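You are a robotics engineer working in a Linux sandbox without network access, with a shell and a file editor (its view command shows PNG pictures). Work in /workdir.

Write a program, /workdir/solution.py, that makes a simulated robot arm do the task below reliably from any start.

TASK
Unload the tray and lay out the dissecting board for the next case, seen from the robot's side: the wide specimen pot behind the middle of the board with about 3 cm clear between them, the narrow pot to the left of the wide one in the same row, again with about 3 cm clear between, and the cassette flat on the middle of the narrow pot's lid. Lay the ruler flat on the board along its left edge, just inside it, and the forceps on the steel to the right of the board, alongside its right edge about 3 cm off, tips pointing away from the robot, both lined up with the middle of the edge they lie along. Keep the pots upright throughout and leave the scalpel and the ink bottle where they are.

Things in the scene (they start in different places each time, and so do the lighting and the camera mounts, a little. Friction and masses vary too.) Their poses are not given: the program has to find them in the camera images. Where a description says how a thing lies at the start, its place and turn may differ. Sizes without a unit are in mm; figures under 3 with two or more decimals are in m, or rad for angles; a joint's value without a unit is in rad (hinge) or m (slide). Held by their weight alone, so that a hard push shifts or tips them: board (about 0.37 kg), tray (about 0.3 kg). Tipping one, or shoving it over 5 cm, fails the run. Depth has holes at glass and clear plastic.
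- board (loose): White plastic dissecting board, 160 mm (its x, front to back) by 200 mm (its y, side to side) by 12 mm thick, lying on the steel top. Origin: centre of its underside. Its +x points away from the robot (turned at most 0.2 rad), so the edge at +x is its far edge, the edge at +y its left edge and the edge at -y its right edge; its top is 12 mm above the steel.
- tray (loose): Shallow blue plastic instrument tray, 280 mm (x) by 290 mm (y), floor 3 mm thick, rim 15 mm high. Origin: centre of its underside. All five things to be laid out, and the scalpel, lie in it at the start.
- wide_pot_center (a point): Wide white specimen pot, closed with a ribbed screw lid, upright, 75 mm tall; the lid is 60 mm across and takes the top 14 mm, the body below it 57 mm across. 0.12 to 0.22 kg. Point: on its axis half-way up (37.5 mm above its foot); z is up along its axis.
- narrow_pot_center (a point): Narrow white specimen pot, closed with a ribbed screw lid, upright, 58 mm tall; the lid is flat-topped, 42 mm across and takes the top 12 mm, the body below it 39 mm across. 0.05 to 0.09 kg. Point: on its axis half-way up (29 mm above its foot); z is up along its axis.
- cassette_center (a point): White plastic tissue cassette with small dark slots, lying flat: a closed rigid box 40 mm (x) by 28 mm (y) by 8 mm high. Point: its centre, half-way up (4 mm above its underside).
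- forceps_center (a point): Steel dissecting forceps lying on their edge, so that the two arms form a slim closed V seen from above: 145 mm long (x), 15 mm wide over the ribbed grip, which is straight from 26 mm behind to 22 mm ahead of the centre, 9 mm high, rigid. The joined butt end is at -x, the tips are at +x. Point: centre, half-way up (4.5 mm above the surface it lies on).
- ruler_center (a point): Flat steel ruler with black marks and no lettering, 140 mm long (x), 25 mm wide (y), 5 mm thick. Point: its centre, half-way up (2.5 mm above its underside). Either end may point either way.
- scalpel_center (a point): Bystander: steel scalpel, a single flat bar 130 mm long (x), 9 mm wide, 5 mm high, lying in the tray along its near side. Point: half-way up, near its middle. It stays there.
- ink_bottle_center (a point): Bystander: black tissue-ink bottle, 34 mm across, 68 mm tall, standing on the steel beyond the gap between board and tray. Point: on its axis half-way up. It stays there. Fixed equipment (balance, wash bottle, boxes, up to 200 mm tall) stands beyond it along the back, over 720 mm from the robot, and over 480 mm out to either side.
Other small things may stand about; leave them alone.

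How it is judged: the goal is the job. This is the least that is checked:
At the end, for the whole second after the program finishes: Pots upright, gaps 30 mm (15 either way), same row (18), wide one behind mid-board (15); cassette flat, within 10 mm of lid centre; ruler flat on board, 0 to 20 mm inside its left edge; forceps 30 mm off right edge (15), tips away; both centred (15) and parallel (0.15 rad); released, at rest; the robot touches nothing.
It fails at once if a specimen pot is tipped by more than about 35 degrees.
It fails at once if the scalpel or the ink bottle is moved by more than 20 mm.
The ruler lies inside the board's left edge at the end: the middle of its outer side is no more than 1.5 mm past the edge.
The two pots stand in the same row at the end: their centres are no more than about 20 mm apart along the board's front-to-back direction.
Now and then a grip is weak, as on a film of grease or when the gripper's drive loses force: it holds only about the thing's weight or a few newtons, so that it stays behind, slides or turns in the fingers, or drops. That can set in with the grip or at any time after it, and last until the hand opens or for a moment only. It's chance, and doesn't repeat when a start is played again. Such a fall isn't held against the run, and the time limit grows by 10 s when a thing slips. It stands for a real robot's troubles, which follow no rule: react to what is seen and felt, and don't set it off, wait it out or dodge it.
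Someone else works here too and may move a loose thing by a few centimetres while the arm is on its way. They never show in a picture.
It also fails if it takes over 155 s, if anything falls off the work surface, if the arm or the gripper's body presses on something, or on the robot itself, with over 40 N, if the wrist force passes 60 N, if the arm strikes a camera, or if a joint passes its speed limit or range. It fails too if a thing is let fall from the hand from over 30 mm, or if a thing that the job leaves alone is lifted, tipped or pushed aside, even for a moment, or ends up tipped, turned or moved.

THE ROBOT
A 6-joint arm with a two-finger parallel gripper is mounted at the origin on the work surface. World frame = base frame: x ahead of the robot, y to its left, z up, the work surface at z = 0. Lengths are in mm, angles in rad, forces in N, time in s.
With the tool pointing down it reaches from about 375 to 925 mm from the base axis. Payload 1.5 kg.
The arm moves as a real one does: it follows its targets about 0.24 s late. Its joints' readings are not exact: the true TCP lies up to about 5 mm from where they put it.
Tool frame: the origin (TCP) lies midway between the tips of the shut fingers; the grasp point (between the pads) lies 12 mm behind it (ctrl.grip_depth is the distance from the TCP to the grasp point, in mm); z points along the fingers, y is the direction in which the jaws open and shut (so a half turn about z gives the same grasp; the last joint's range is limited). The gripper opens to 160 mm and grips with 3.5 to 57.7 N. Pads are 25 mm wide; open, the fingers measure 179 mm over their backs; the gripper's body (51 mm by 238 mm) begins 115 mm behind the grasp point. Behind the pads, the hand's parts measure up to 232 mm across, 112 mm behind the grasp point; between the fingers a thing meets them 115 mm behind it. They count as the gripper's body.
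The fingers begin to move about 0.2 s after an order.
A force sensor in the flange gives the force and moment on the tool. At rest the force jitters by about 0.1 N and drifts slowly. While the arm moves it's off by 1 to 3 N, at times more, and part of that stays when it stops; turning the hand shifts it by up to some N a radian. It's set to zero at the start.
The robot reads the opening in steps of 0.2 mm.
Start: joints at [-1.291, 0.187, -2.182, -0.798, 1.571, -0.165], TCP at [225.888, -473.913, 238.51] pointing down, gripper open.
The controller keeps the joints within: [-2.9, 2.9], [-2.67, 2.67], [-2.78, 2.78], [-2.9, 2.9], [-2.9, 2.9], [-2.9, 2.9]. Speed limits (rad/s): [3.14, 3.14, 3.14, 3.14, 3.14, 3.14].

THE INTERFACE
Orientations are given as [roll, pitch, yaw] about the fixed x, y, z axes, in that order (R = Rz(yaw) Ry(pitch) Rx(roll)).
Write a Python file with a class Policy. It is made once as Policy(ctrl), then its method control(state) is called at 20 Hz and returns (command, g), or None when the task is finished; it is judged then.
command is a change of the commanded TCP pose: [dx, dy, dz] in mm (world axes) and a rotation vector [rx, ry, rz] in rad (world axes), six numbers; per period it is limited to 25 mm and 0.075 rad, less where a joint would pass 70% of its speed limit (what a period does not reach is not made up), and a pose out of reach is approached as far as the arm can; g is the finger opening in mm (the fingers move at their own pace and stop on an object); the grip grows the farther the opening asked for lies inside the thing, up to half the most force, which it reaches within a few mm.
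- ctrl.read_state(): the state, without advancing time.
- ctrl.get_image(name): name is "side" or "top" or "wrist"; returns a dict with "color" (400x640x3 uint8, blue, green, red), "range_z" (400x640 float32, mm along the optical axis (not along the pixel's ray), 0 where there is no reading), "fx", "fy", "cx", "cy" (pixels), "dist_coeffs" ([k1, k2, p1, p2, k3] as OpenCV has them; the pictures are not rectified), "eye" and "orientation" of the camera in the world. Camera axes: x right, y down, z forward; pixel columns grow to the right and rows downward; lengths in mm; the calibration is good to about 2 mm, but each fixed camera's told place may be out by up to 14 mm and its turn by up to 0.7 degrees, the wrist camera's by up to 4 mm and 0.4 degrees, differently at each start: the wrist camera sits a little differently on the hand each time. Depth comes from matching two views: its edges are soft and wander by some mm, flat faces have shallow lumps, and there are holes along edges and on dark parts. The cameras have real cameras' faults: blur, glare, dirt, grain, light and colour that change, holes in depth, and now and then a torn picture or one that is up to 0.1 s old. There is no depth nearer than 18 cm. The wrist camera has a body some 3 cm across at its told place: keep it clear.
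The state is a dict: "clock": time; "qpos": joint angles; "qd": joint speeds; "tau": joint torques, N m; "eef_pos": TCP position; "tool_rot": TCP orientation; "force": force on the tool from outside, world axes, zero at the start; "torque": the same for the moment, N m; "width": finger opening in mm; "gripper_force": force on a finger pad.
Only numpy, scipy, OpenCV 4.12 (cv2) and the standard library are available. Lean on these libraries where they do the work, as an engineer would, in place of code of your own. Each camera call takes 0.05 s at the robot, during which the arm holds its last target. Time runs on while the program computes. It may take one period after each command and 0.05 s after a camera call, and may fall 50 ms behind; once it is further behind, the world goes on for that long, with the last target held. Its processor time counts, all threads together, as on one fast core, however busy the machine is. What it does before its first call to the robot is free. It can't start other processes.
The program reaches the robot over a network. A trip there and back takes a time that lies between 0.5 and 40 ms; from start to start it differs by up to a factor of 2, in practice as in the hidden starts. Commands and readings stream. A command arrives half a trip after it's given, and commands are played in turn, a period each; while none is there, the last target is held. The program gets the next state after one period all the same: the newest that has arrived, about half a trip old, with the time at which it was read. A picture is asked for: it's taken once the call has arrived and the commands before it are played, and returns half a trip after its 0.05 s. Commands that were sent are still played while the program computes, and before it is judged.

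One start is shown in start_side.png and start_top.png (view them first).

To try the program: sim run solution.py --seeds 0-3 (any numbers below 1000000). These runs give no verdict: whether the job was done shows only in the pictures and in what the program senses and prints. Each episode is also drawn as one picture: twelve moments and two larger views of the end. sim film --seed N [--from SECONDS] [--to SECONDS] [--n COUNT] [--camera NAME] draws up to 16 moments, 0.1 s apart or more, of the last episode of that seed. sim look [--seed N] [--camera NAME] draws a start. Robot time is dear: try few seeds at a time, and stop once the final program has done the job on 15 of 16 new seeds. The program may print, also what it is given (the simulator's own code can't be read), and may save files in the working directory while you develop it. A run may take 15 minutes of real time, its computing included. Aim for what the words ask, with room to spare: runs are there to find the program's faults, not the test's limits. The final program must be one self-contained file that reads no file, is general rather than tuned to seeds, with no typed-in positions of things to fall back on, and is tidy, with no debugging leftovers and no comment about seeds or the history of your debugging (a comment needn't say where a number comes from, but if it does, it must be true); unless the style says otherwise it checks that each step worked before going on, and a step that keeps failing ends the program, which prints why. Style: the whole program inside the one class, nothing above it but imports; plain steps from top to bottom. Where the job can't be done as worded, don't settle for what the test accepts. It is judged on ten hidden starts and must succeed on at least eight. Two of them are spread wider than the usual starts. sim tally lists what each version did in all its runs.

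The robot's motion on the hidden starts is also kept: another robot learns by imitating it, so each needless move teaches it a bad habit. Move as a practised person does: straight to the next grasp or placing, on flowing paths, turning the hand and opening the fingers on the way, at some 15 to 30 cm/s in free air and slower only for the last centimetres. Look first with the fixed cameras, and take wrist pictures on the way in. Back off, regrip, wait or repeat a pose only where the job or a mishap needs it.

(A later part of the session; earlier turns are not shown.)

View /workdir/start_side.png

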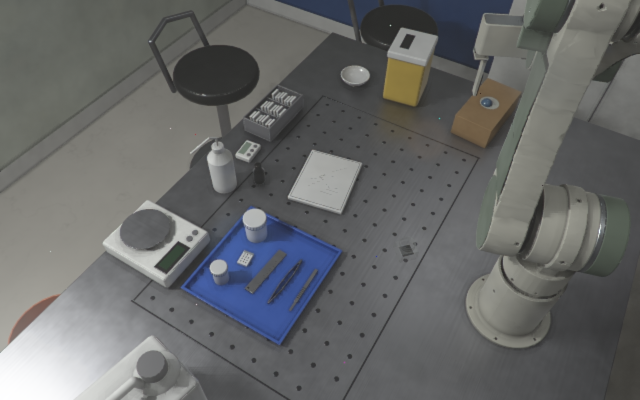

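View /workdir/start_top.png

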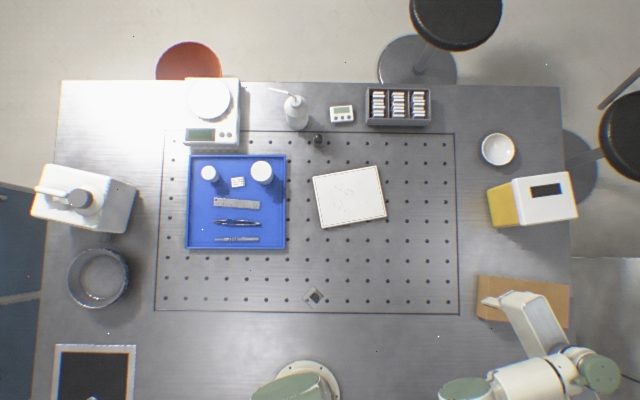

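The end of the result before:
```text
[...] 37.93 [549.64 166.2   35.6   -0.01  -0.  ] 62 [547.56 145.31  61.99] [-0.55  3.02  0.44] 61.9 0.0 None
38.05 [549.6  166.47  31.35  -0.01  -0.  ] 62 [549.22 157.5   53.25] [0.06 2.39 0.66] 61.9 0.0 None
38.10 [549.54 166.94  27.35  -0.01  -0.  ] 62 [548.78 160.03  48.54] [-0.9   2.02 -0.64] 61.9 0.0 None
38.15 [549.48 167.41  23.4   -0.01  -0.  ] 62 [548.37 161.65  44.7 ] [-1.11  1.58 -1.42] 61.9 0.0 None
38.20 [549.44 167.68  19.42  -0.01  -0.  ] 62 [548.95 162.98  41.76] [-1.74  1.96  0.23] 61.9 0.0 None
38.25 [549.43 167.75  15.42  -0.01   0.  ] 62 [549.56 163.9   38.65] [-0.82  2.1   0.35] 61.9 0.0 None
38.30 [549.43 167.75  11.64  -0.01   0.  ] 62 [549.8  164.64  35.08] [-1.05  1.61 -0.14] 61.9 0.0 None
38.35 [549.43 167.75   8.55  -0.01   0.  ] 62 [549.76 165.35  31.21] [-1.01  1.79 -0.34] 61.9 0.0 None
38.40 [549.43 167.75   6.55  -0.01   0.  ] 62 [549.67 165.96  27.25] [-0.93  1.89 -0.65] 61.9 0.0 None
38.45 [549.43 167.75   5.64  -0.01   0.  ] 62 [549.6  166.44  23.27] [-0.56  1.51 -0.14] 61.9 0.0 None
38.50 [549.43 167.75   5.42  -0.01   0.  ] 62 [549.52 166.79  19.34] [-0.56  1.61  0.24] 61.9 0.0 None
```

```bash
cd /workdir; sim run solution.py --seeds 200-207
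```

```text
seed 200: ran (46.18 s, 0.16 s of it while the program computed)
  peaks (forces smoothed over 0.04 s; joint_speed as a share of its limit): {'wrist_N': 7.57, 'joint_speed': 0.53}
  printed:
    Too little room for the wide pot: it is set 10 mm off its place.
    The board is laid out.
seed 201: ran (43.13 s, 0.12 s of it while the program computed)
  peaks (forces smoothed over 0.04 s; joint_speed as a share of its limit): {'wrist_N': 7.24, 'joint_speed': 0.55}
  printed:
    The board is laid out.
seed 202: ran (41.93 s, 0.12 s of it while the program computed)
  peaks (forces smoothed over 0.04 s; joint_speed as a share of its limit): {'wrist_N': 9.93, 'joint_speed': 0.57}
  printed:
    The board is laid out.
seed 203: ran (42.89 s, 0.16 s of it while the program computed)
  peaks (forces smoothed over 0.04 s; joint_speed as a share of its limit): {'wrist_N': 9.08, 'joint_speed': 0.55}; upsets: ['board was moved 23 mm at 6.5 s']
  printed:
    The board is laid out.
seed 204: ran (42.25 s, 0.1 s of it while the program computed)
  peaks (forces smoothed over 0.04 s; joint_speed as a share of its limit): {'wrist_N': 6.99, 'joint_speed': 0.56}
  printed:
    The board is laid out.
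seed 205: ran (41.32 s, 0.15 s of it while the program computed)
  peaks (forces smoothed over 0.04 s; joint_speed as a share of its limit): {'wrist_N': 6.8, 'joint_speed': 0.5}; upsets: ['board was moved 21 mm at 6.3 s']
  printed:
    Too little room for the forceps: it is set 6 mm off its place.
    The board is laid out.
seed 206: ran (49.86 s, 0.12 s of it while the program computed)
  peaks (forces smoothed over 0.04 s; joint_speed as a share of its limit): {'wrist_N': 10.49, 'joint_speed': 0.57}; upsets: ['board was moved 22 mm at 9.5 s']
  printed:
    The wide pot slipped out of the fingers.
    The ruler slipped out of the fingers.
    The board is laid out.
seed 207: ran (43.19 s, 0.11 s of it while the program computed)
  peaks (forces smoothed over 0.04 s; joint_speed as a share of its limit): {'wrist_N': 7.0, 'joint_speed': 0.54}; upsets: ['board was moved 16 mm at 5.9 s']
  printed:
    The board is laid out.
seed 200 drawn, picture: /workdir/pics/film_65_200.png
seed 201 drawn, picture: /workdir/pics/film_65_201.png
seed 202 drawn, picture: /workdir/pics/film_65_202.png
seed 203 drawn, picture: /workdir/pics/film_65_203.png
seed 204 drawn, picture: /workdir/pics/film_65_204.png
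seed 205 drawn, picture: /workdir/pics/film_65_205.png
seed 206 drawn, picture: /workdir/pics/film_65_206.png
seed 207 drawn, picture: /workdir/pics/film_65_207.png
8 run
```

```bash
cd /workdir; cat > dev/ends.py <<'E'
import sys,cv2,glob,numpy as np
ims=[cv2.imread(sorted(glob.glob('/workdir/pics/film_*_%s.png'%s))[-1])[675:] for s in sys.argv[2:]]
for i,s in zip(ims,sys.argv[2:]): cv2.putText(i,s,(10,50),0,1,(0,0,255),2)
cv2.imwrite('/workdir/pics/%s.png'%sys.argv[1],np.vstack(ims))
E
python3 dev/ends.py a 200 201 202 203; python3 dev/ends.py b 204 205 206 207
```

View /workdir/pics/a.png

View /workdir/pics/b.png

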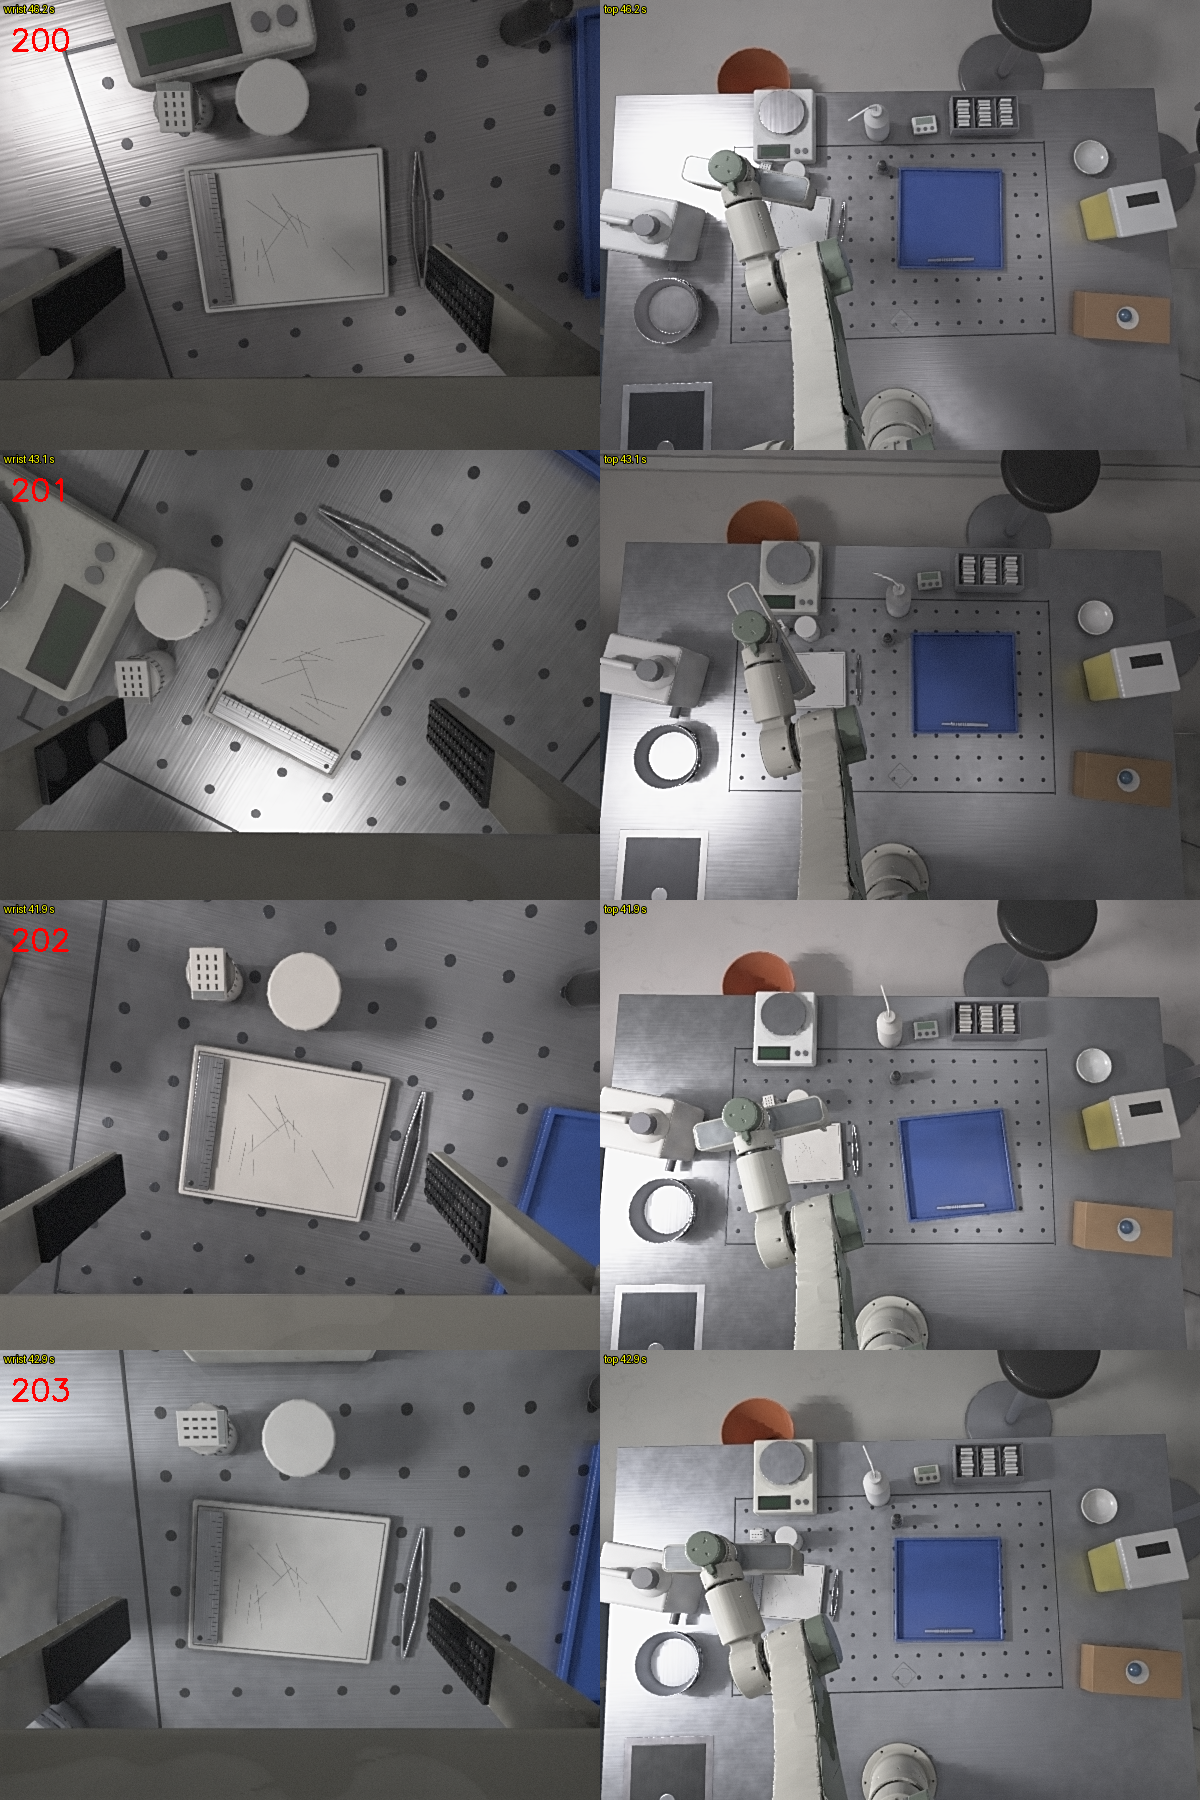

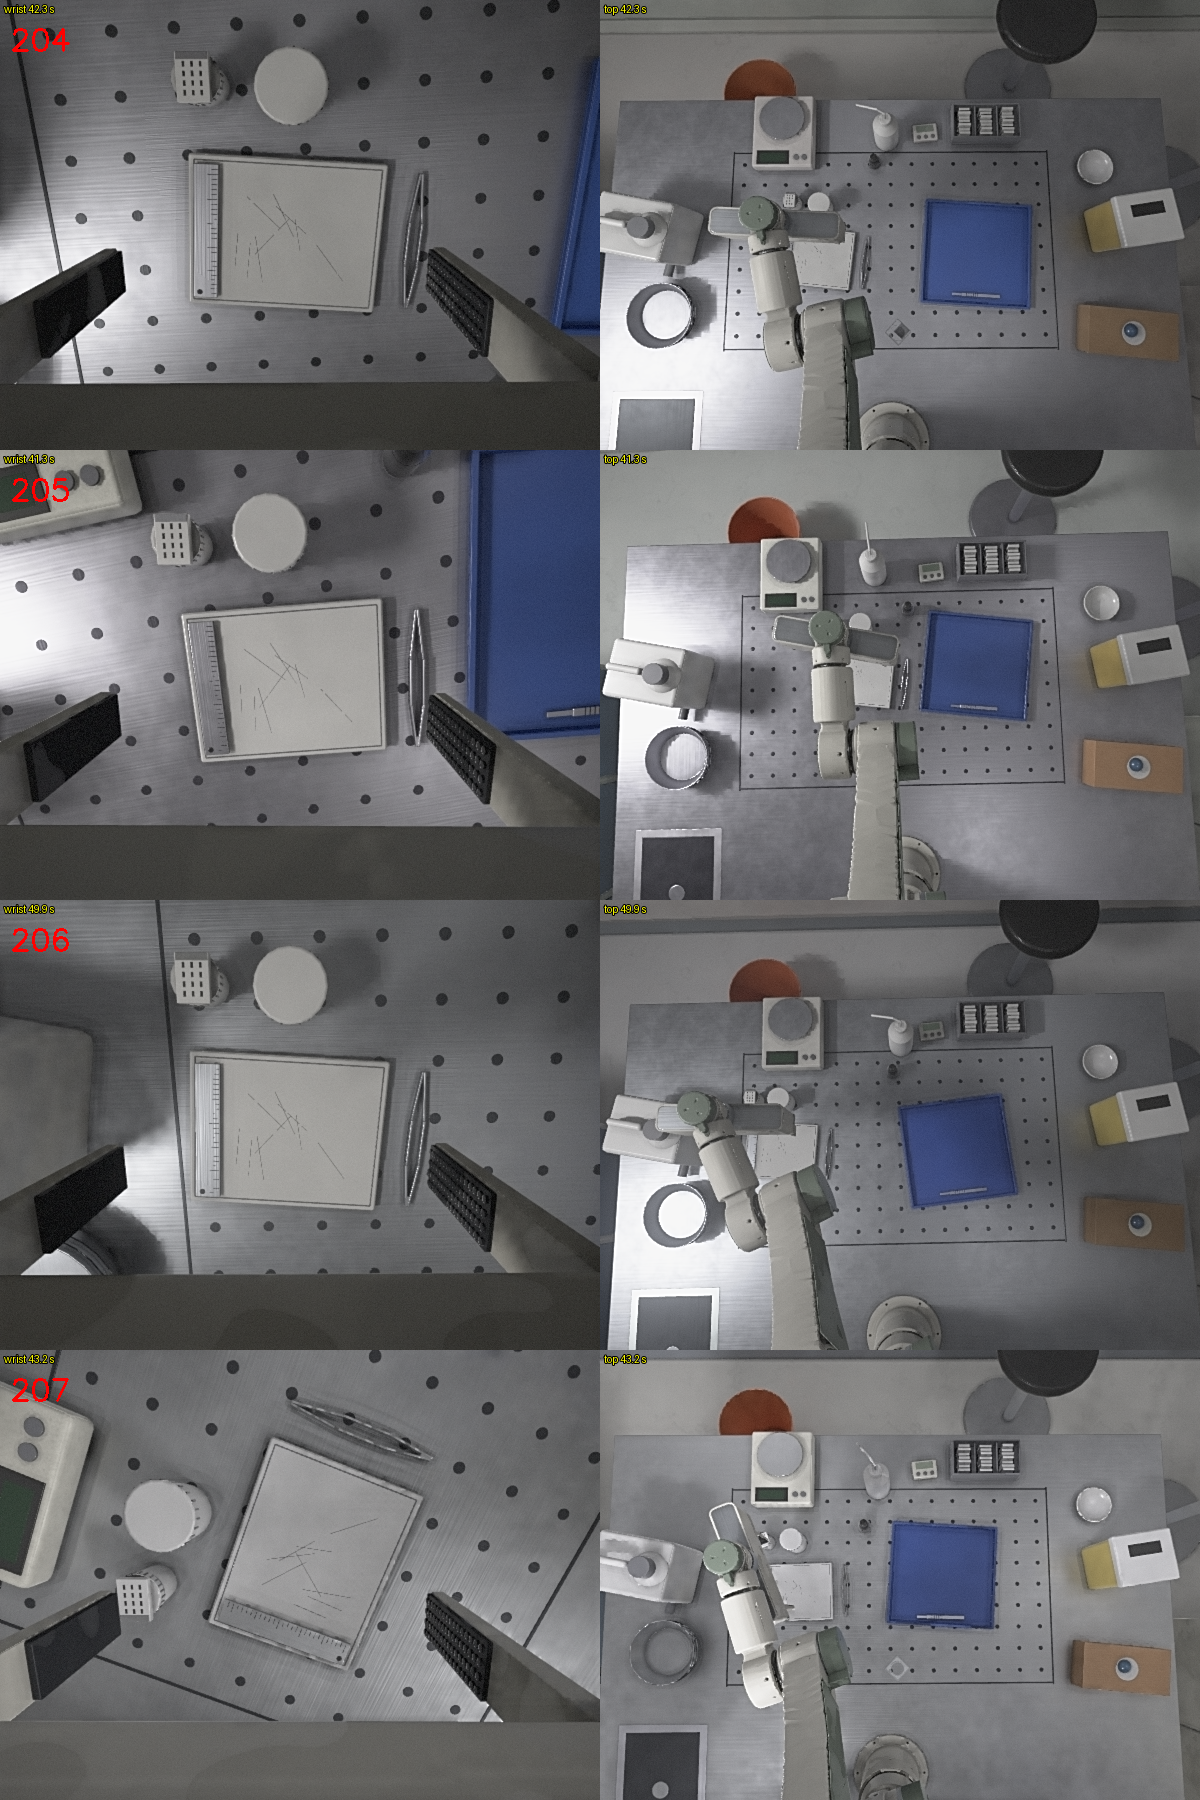

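View /workdir/pics/film_65_206.png

```bash
cd /workdir; sim film --seed 205 --from 26 --to 41 --n 12 --camera wrist; sim run solution.py --seeds 208-215; python3 dev/ends.py a 208 209 210 211; python3 dev/ends.py b 212 213 214 215; sim tally | tail -4
```

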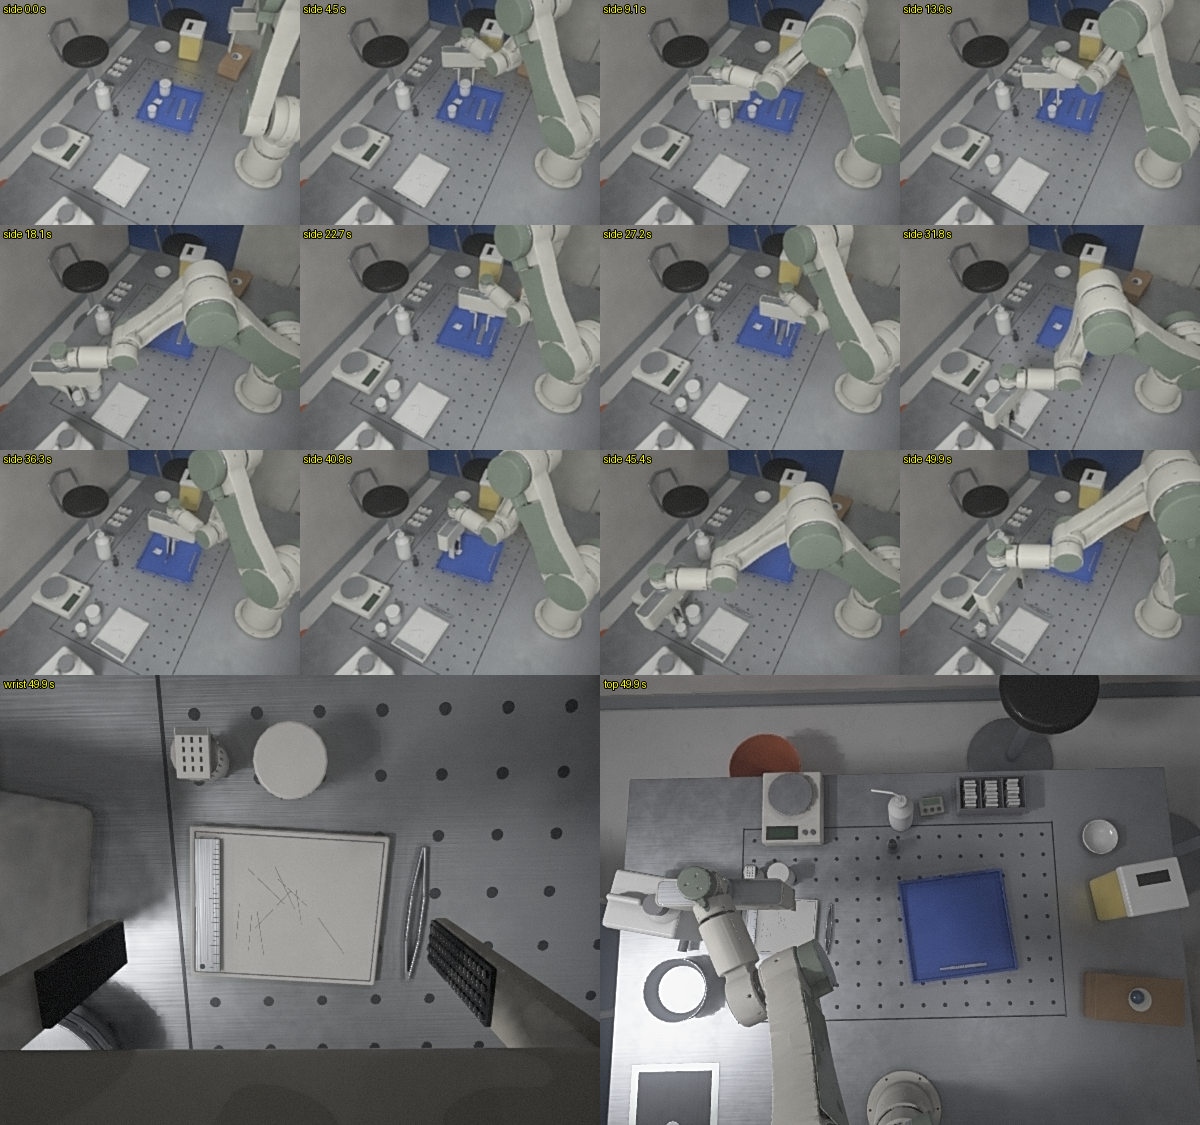

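```text
picture: /workdir/pics/part_1_205.png
seed 208: ran (39.53 s, 0.11 s of it while the program computed)
  peaks (forces smoothed over 0.04 s; joint_speed as a share of its limit): {'wrist_N': 11.81, 'joint_speed': 0.54}
  printed:
    The board is laid out.
seed 209: ran (41.03 s, 0.12 s of it while the program computed)
  peaks (forces smoothed over 0.04 s; joint_speed as a share of its limit): {'wrist_N': 10.86, 'joint_speed': 0.54}
  printed:
    The board is laid out.
seed 210: ran (42.63 s, 0.12 s of it while the program computed)
  peaks (forces smoothed over 0.04 s; joint_speed as a share of its limit): {'wrist_N': 10.71, 'joint_speed': 0.52}; upsets: ['board was moved 23 mm at 1.7 s']
  printed:
    The board is laid out.
seed 211: ran (44.22 s, 0.11 s of it while the program computed)
  peaks (forces smoothed over 0.04 s; joint_speed as a share of its limit): {'wrist_N': 9.34, 'joint_speed': 0.58}; upsets: ['board was moved 22 mm at 5.8 s']
  printed:
    The board is laid out.
seed 212: ran (42.95 s, 0.12 s of it while the program computed)
  peaks (forces smoothed over 0.04 s; joint_speed as a share of its limit): {'wrist_N': 7.2, 'joint_speed': 0.54}
  printed:
    The board is laid out.
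seed 213: ran (46.12 s, 0.11 s of it while the program computed)
  peaks (forces smoothed over 0.04 s; joint_speed as a share of its limit): {'wrist_N': 7.76, 'joint_speed': 0.56}
  printed:
    The board is laid out.
seed 214: ran (41.21 s, 0.12 s of it while the program computed)
  peaks (forces smoothed over 0.04 s; joint_speed as a share of its limit): {'wrist_N': 9.52, 'joint_speed': 0.5}; upsets: ['board was moved 24 mm at 6.1 s']
  printed:
    Too little room for the forceps: it is set 13 mm off its place.
    The board is laid out.
seed 215: ran (41.46 s, 0.13 s of it while the program computed)
  peaks (forces smoothed over 0.04 s; joint_speed as a share of its limit): {'wrist_N': 12.13, 'joint_speed': 0.53}; upsets: ['board was moved 25 mm at 5.8 s']
  printed:
    The board is laid out.
seed 208 drawn, picture: /workdir/pics/film_73_208.png
seed 209 drawn, picture: /workdir/pics/film_73_209.png
seed 210 drawn, picture: /workdir/pics/film_73_210.png
seed 211 drawn, picture: /workdir/pics/film_73_211.png
seed 212 drawn, picture: /workdir/pics/film_73_212.png
seed 213 drawn, picture: /workdir/pics/film_73_213.png
seed 214 drawn, picture: /workdir/pics/film_73_214.png
seed 215 drawn, picture: /workdir/pics/film_73_215.png
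8 run
version 10, dev/inject.py: 2 runs, on seeds 24-25; peak wrist force 12 N, highest fall 0 mm, largest shift of a thing to be left alone 1 mm
version 11, dev/dbg.py: 4 runs, on seeds 100-103; peak wrist force 10 N, highest fall 1 mm, largest shift of a thing to be left alone 1 mm
version 12, dev/dbg.py: 1 runs, on seeds 103; peak wrist force 11 N, highest fall 1 mm, largest shift of a thing to be left alone 1 mm
version 13, solution.py as it stands: 16 runs, on seeds 200-215; peak wrist force 12 N, highest fall 0 mm, largest shift of a thing to be left alone 2 mm
```

View /workdir/pics/a.png

View /workdir/pics/b.png

View /workdir/pics/part_1_205.png

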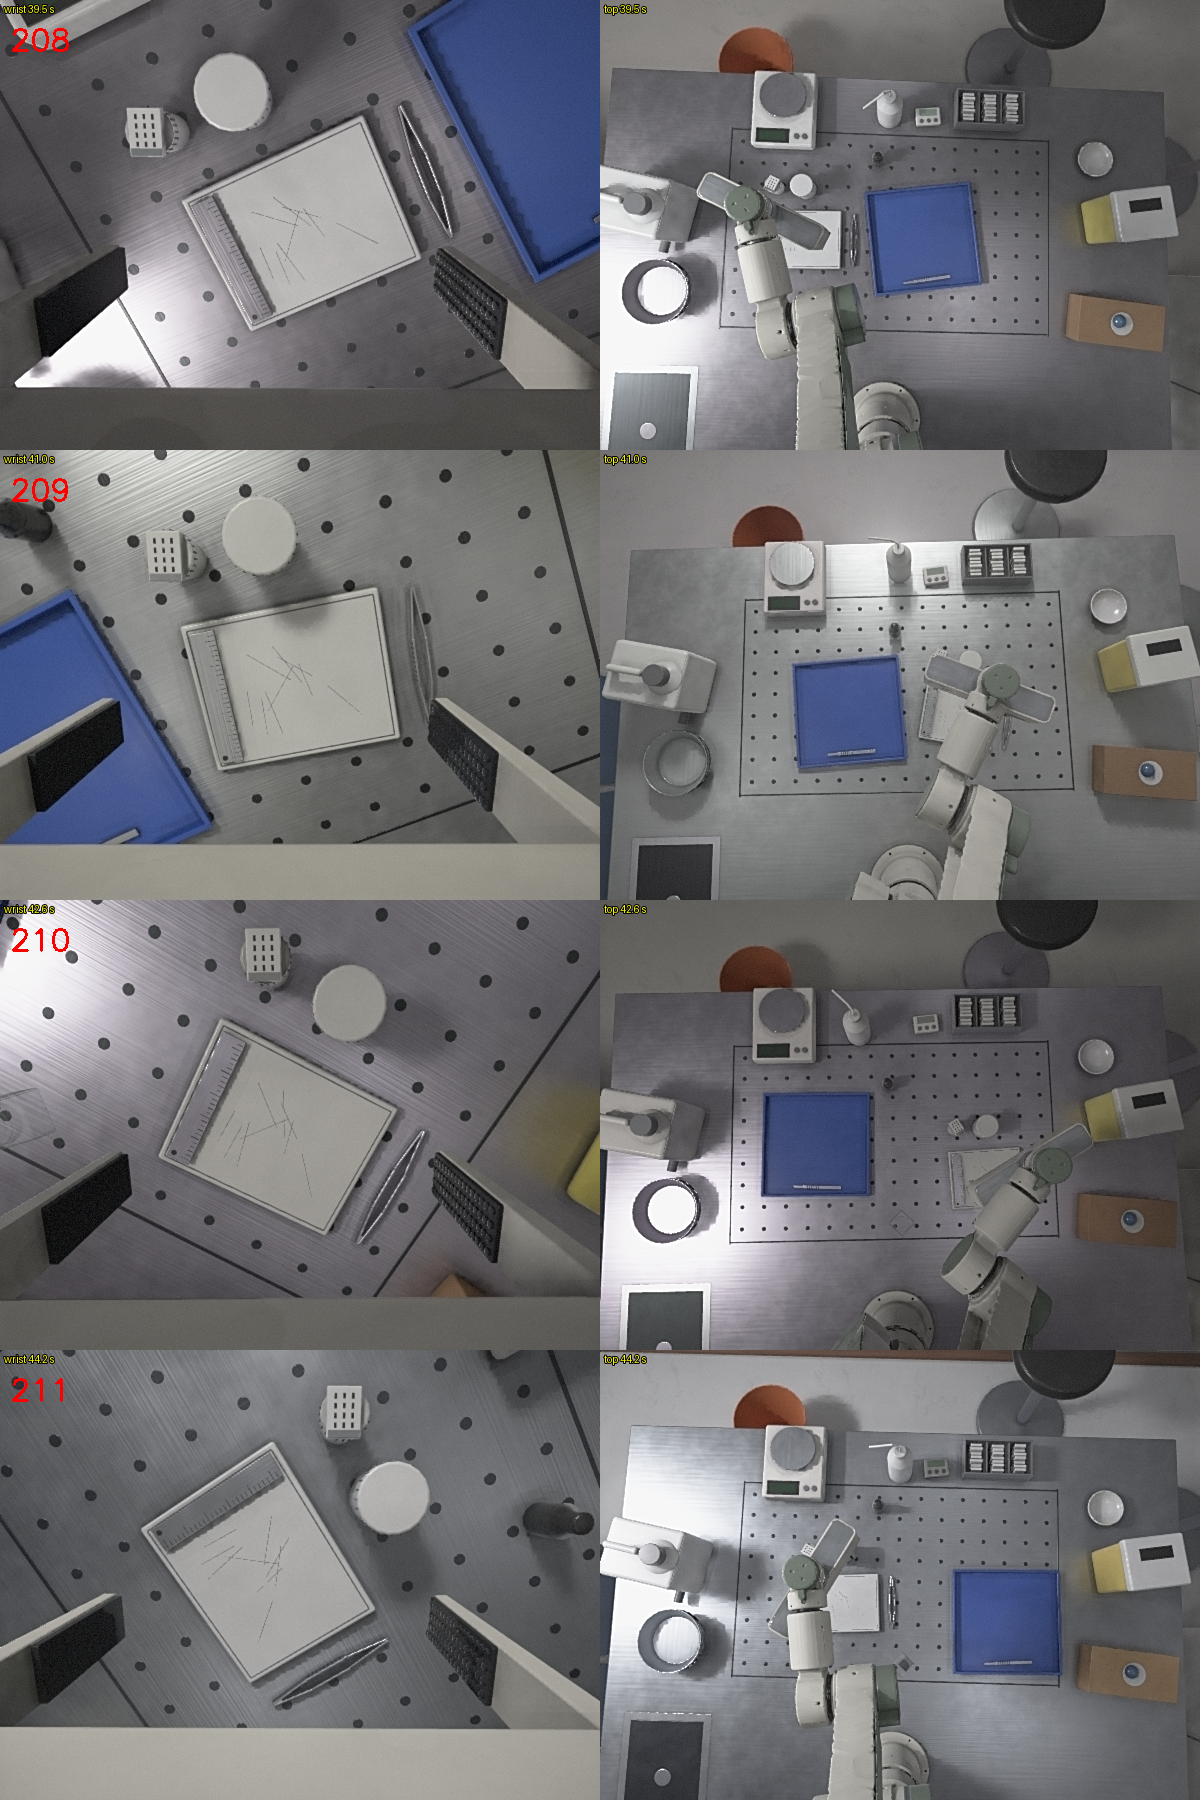

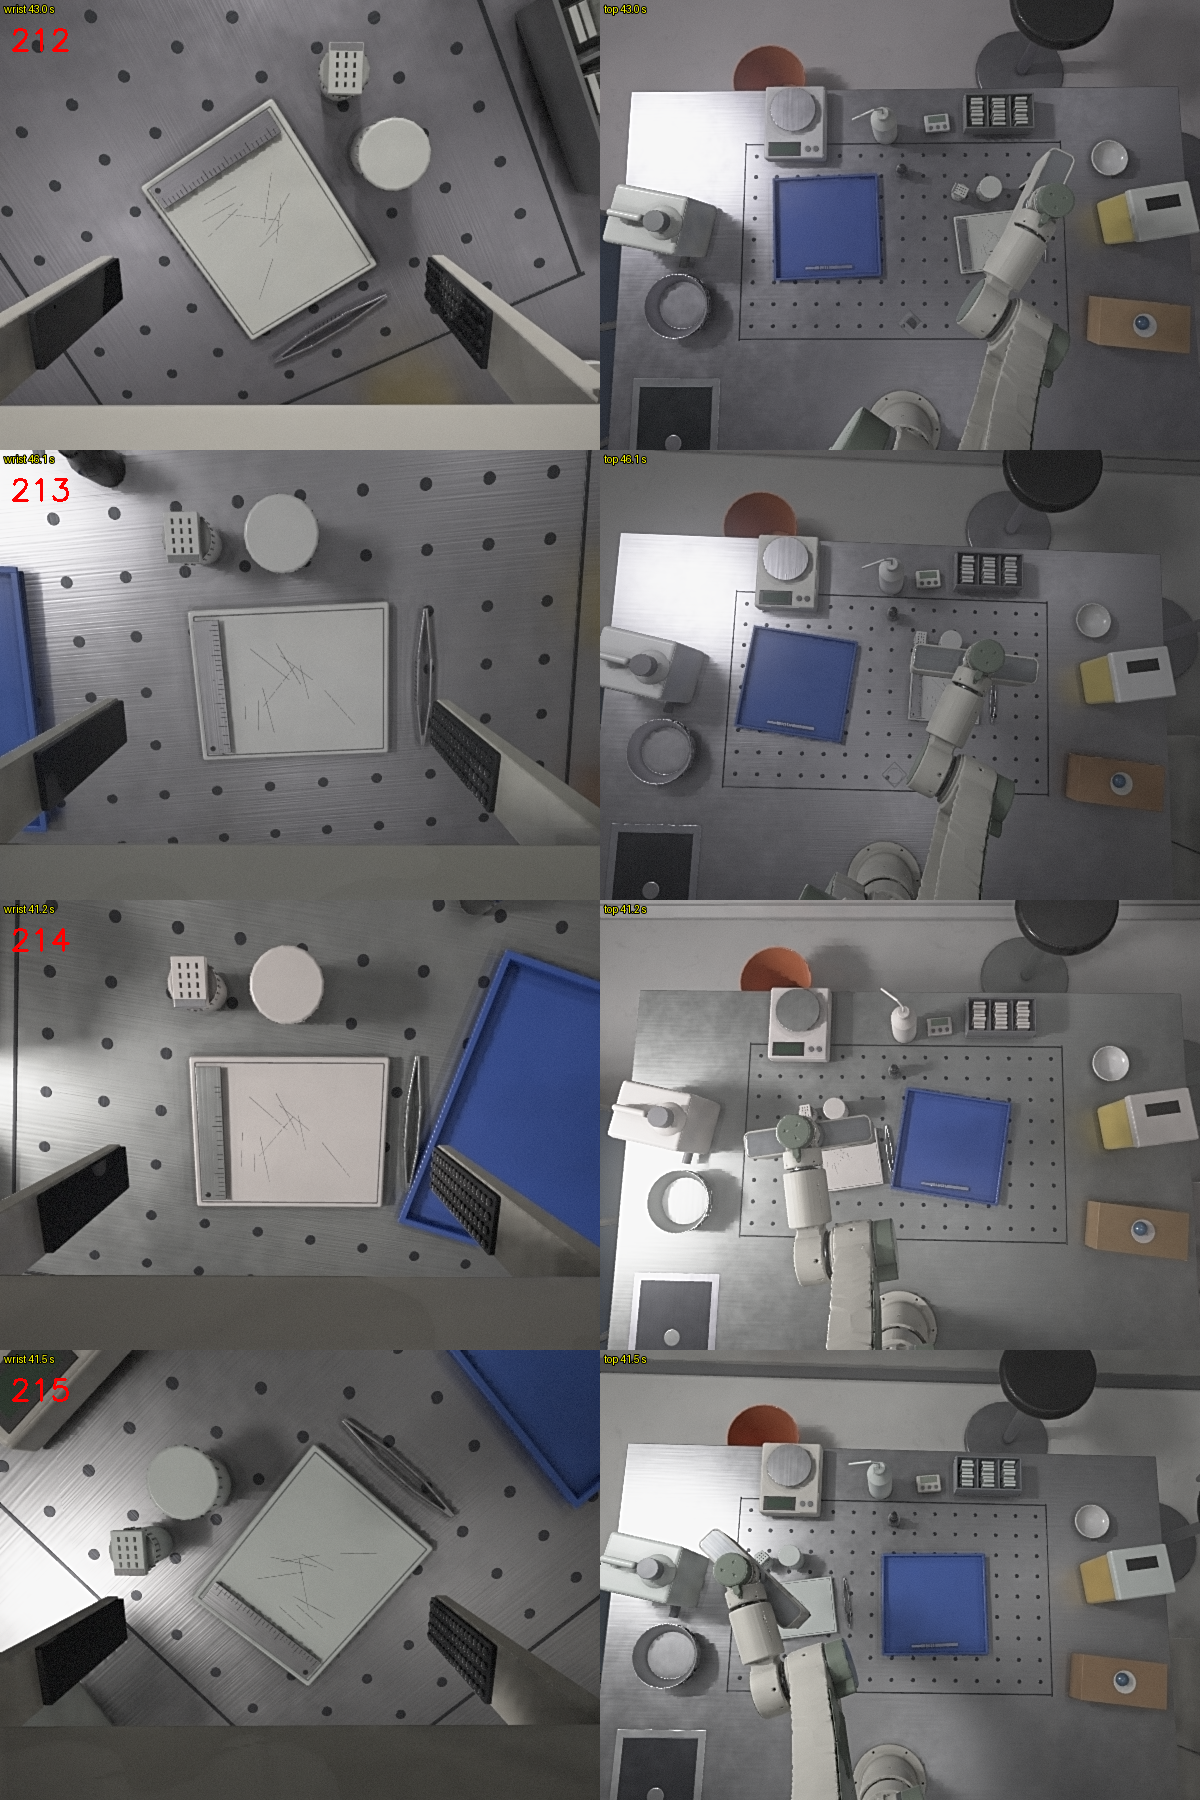

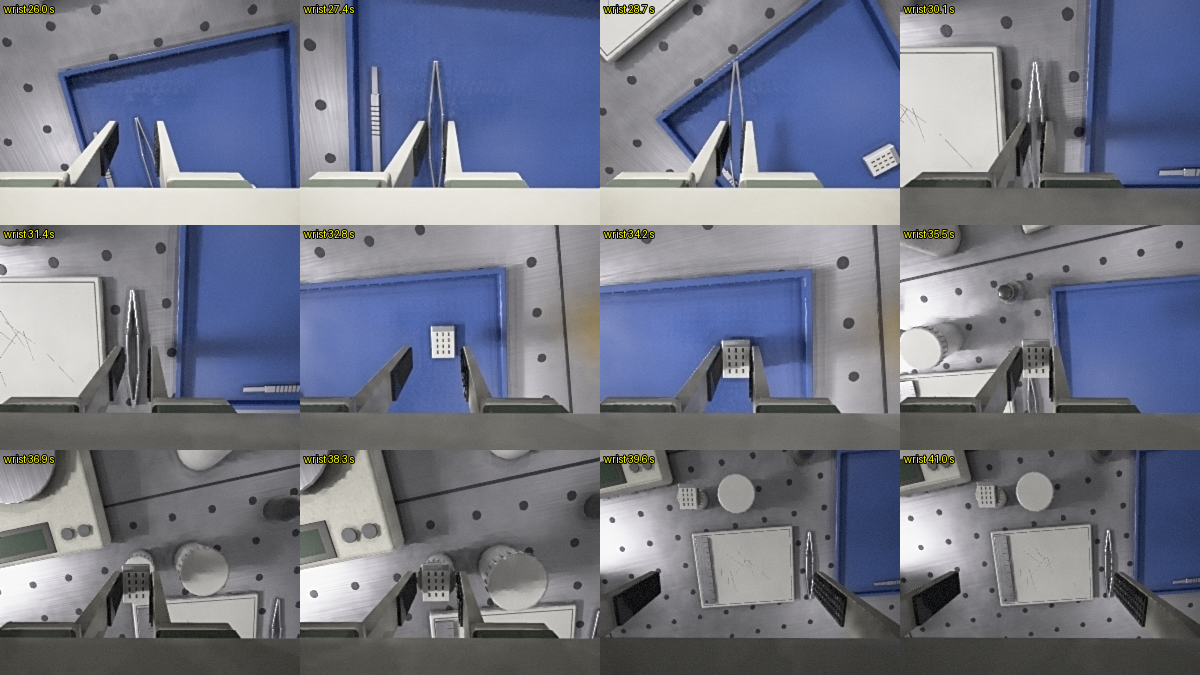

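```bash
cd /workdir; cat > dev/tips.py <<'E'
import cv2,glob,numpy as np
# far end, near end of the forceps in each end view (read off the montages)
ends={200:(417,152,423,286),201:(320,58,444,133),202:(424,193,394,318),203:(422,178,404,306),204:(423,172,407,304),205:(418,159,419,294),206:(426,172,409,302),207:(290,53,433,108),
208:(402,104,449,233),209:(413,137,428,272),210:(423,231,358,342),211:(387,290,275,353),212:(386,295,278,358),213:(426,157,425,293),214:(417,156,413,293),215:(344,69,452,162)}
o=[]
for s,(a,b,c,d) in ends.items():
    im=cv2.imread(sorted(glob.glob('pics/film_*_%d.png'%s))[-1])[675:,:600]
    M=cv2.estimateAffinePartial2D(np.float32([[a,b],[c,d]]),np.float32([[55,40],[55,760]]))[0]
    w=cv2.warpAffine(im,M,(110,800),flags=cv2.INTER_CUBIC); w=cv2.normalize(w,None,0,255,cv2.NORM_MINMAX); cv2.putText(w,str(s),(2,16),0,.6,(0,0,255),2); o.append(w)
cv2.imwrite('pics/a.png',np.hstack(o))
E
python3 dev/tips.py; awk 'length>120' solution.py; grep -n -i -E "seed|debug|open\(" solution.py; wc -l solution.py
```

View /workdir/pics/a.png

```text
828 solution.py
```

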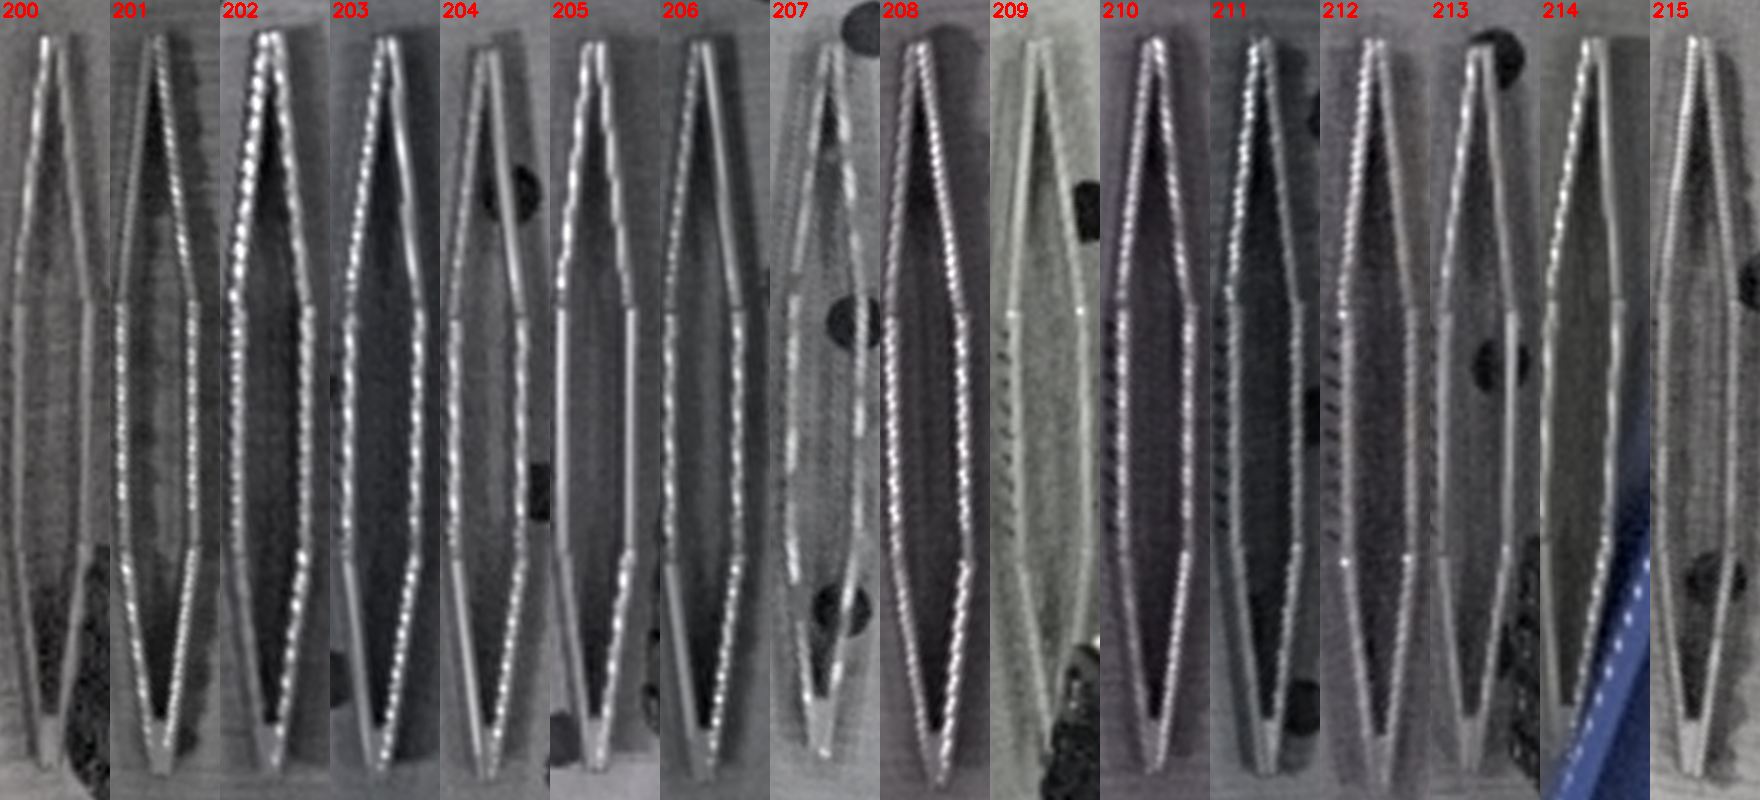

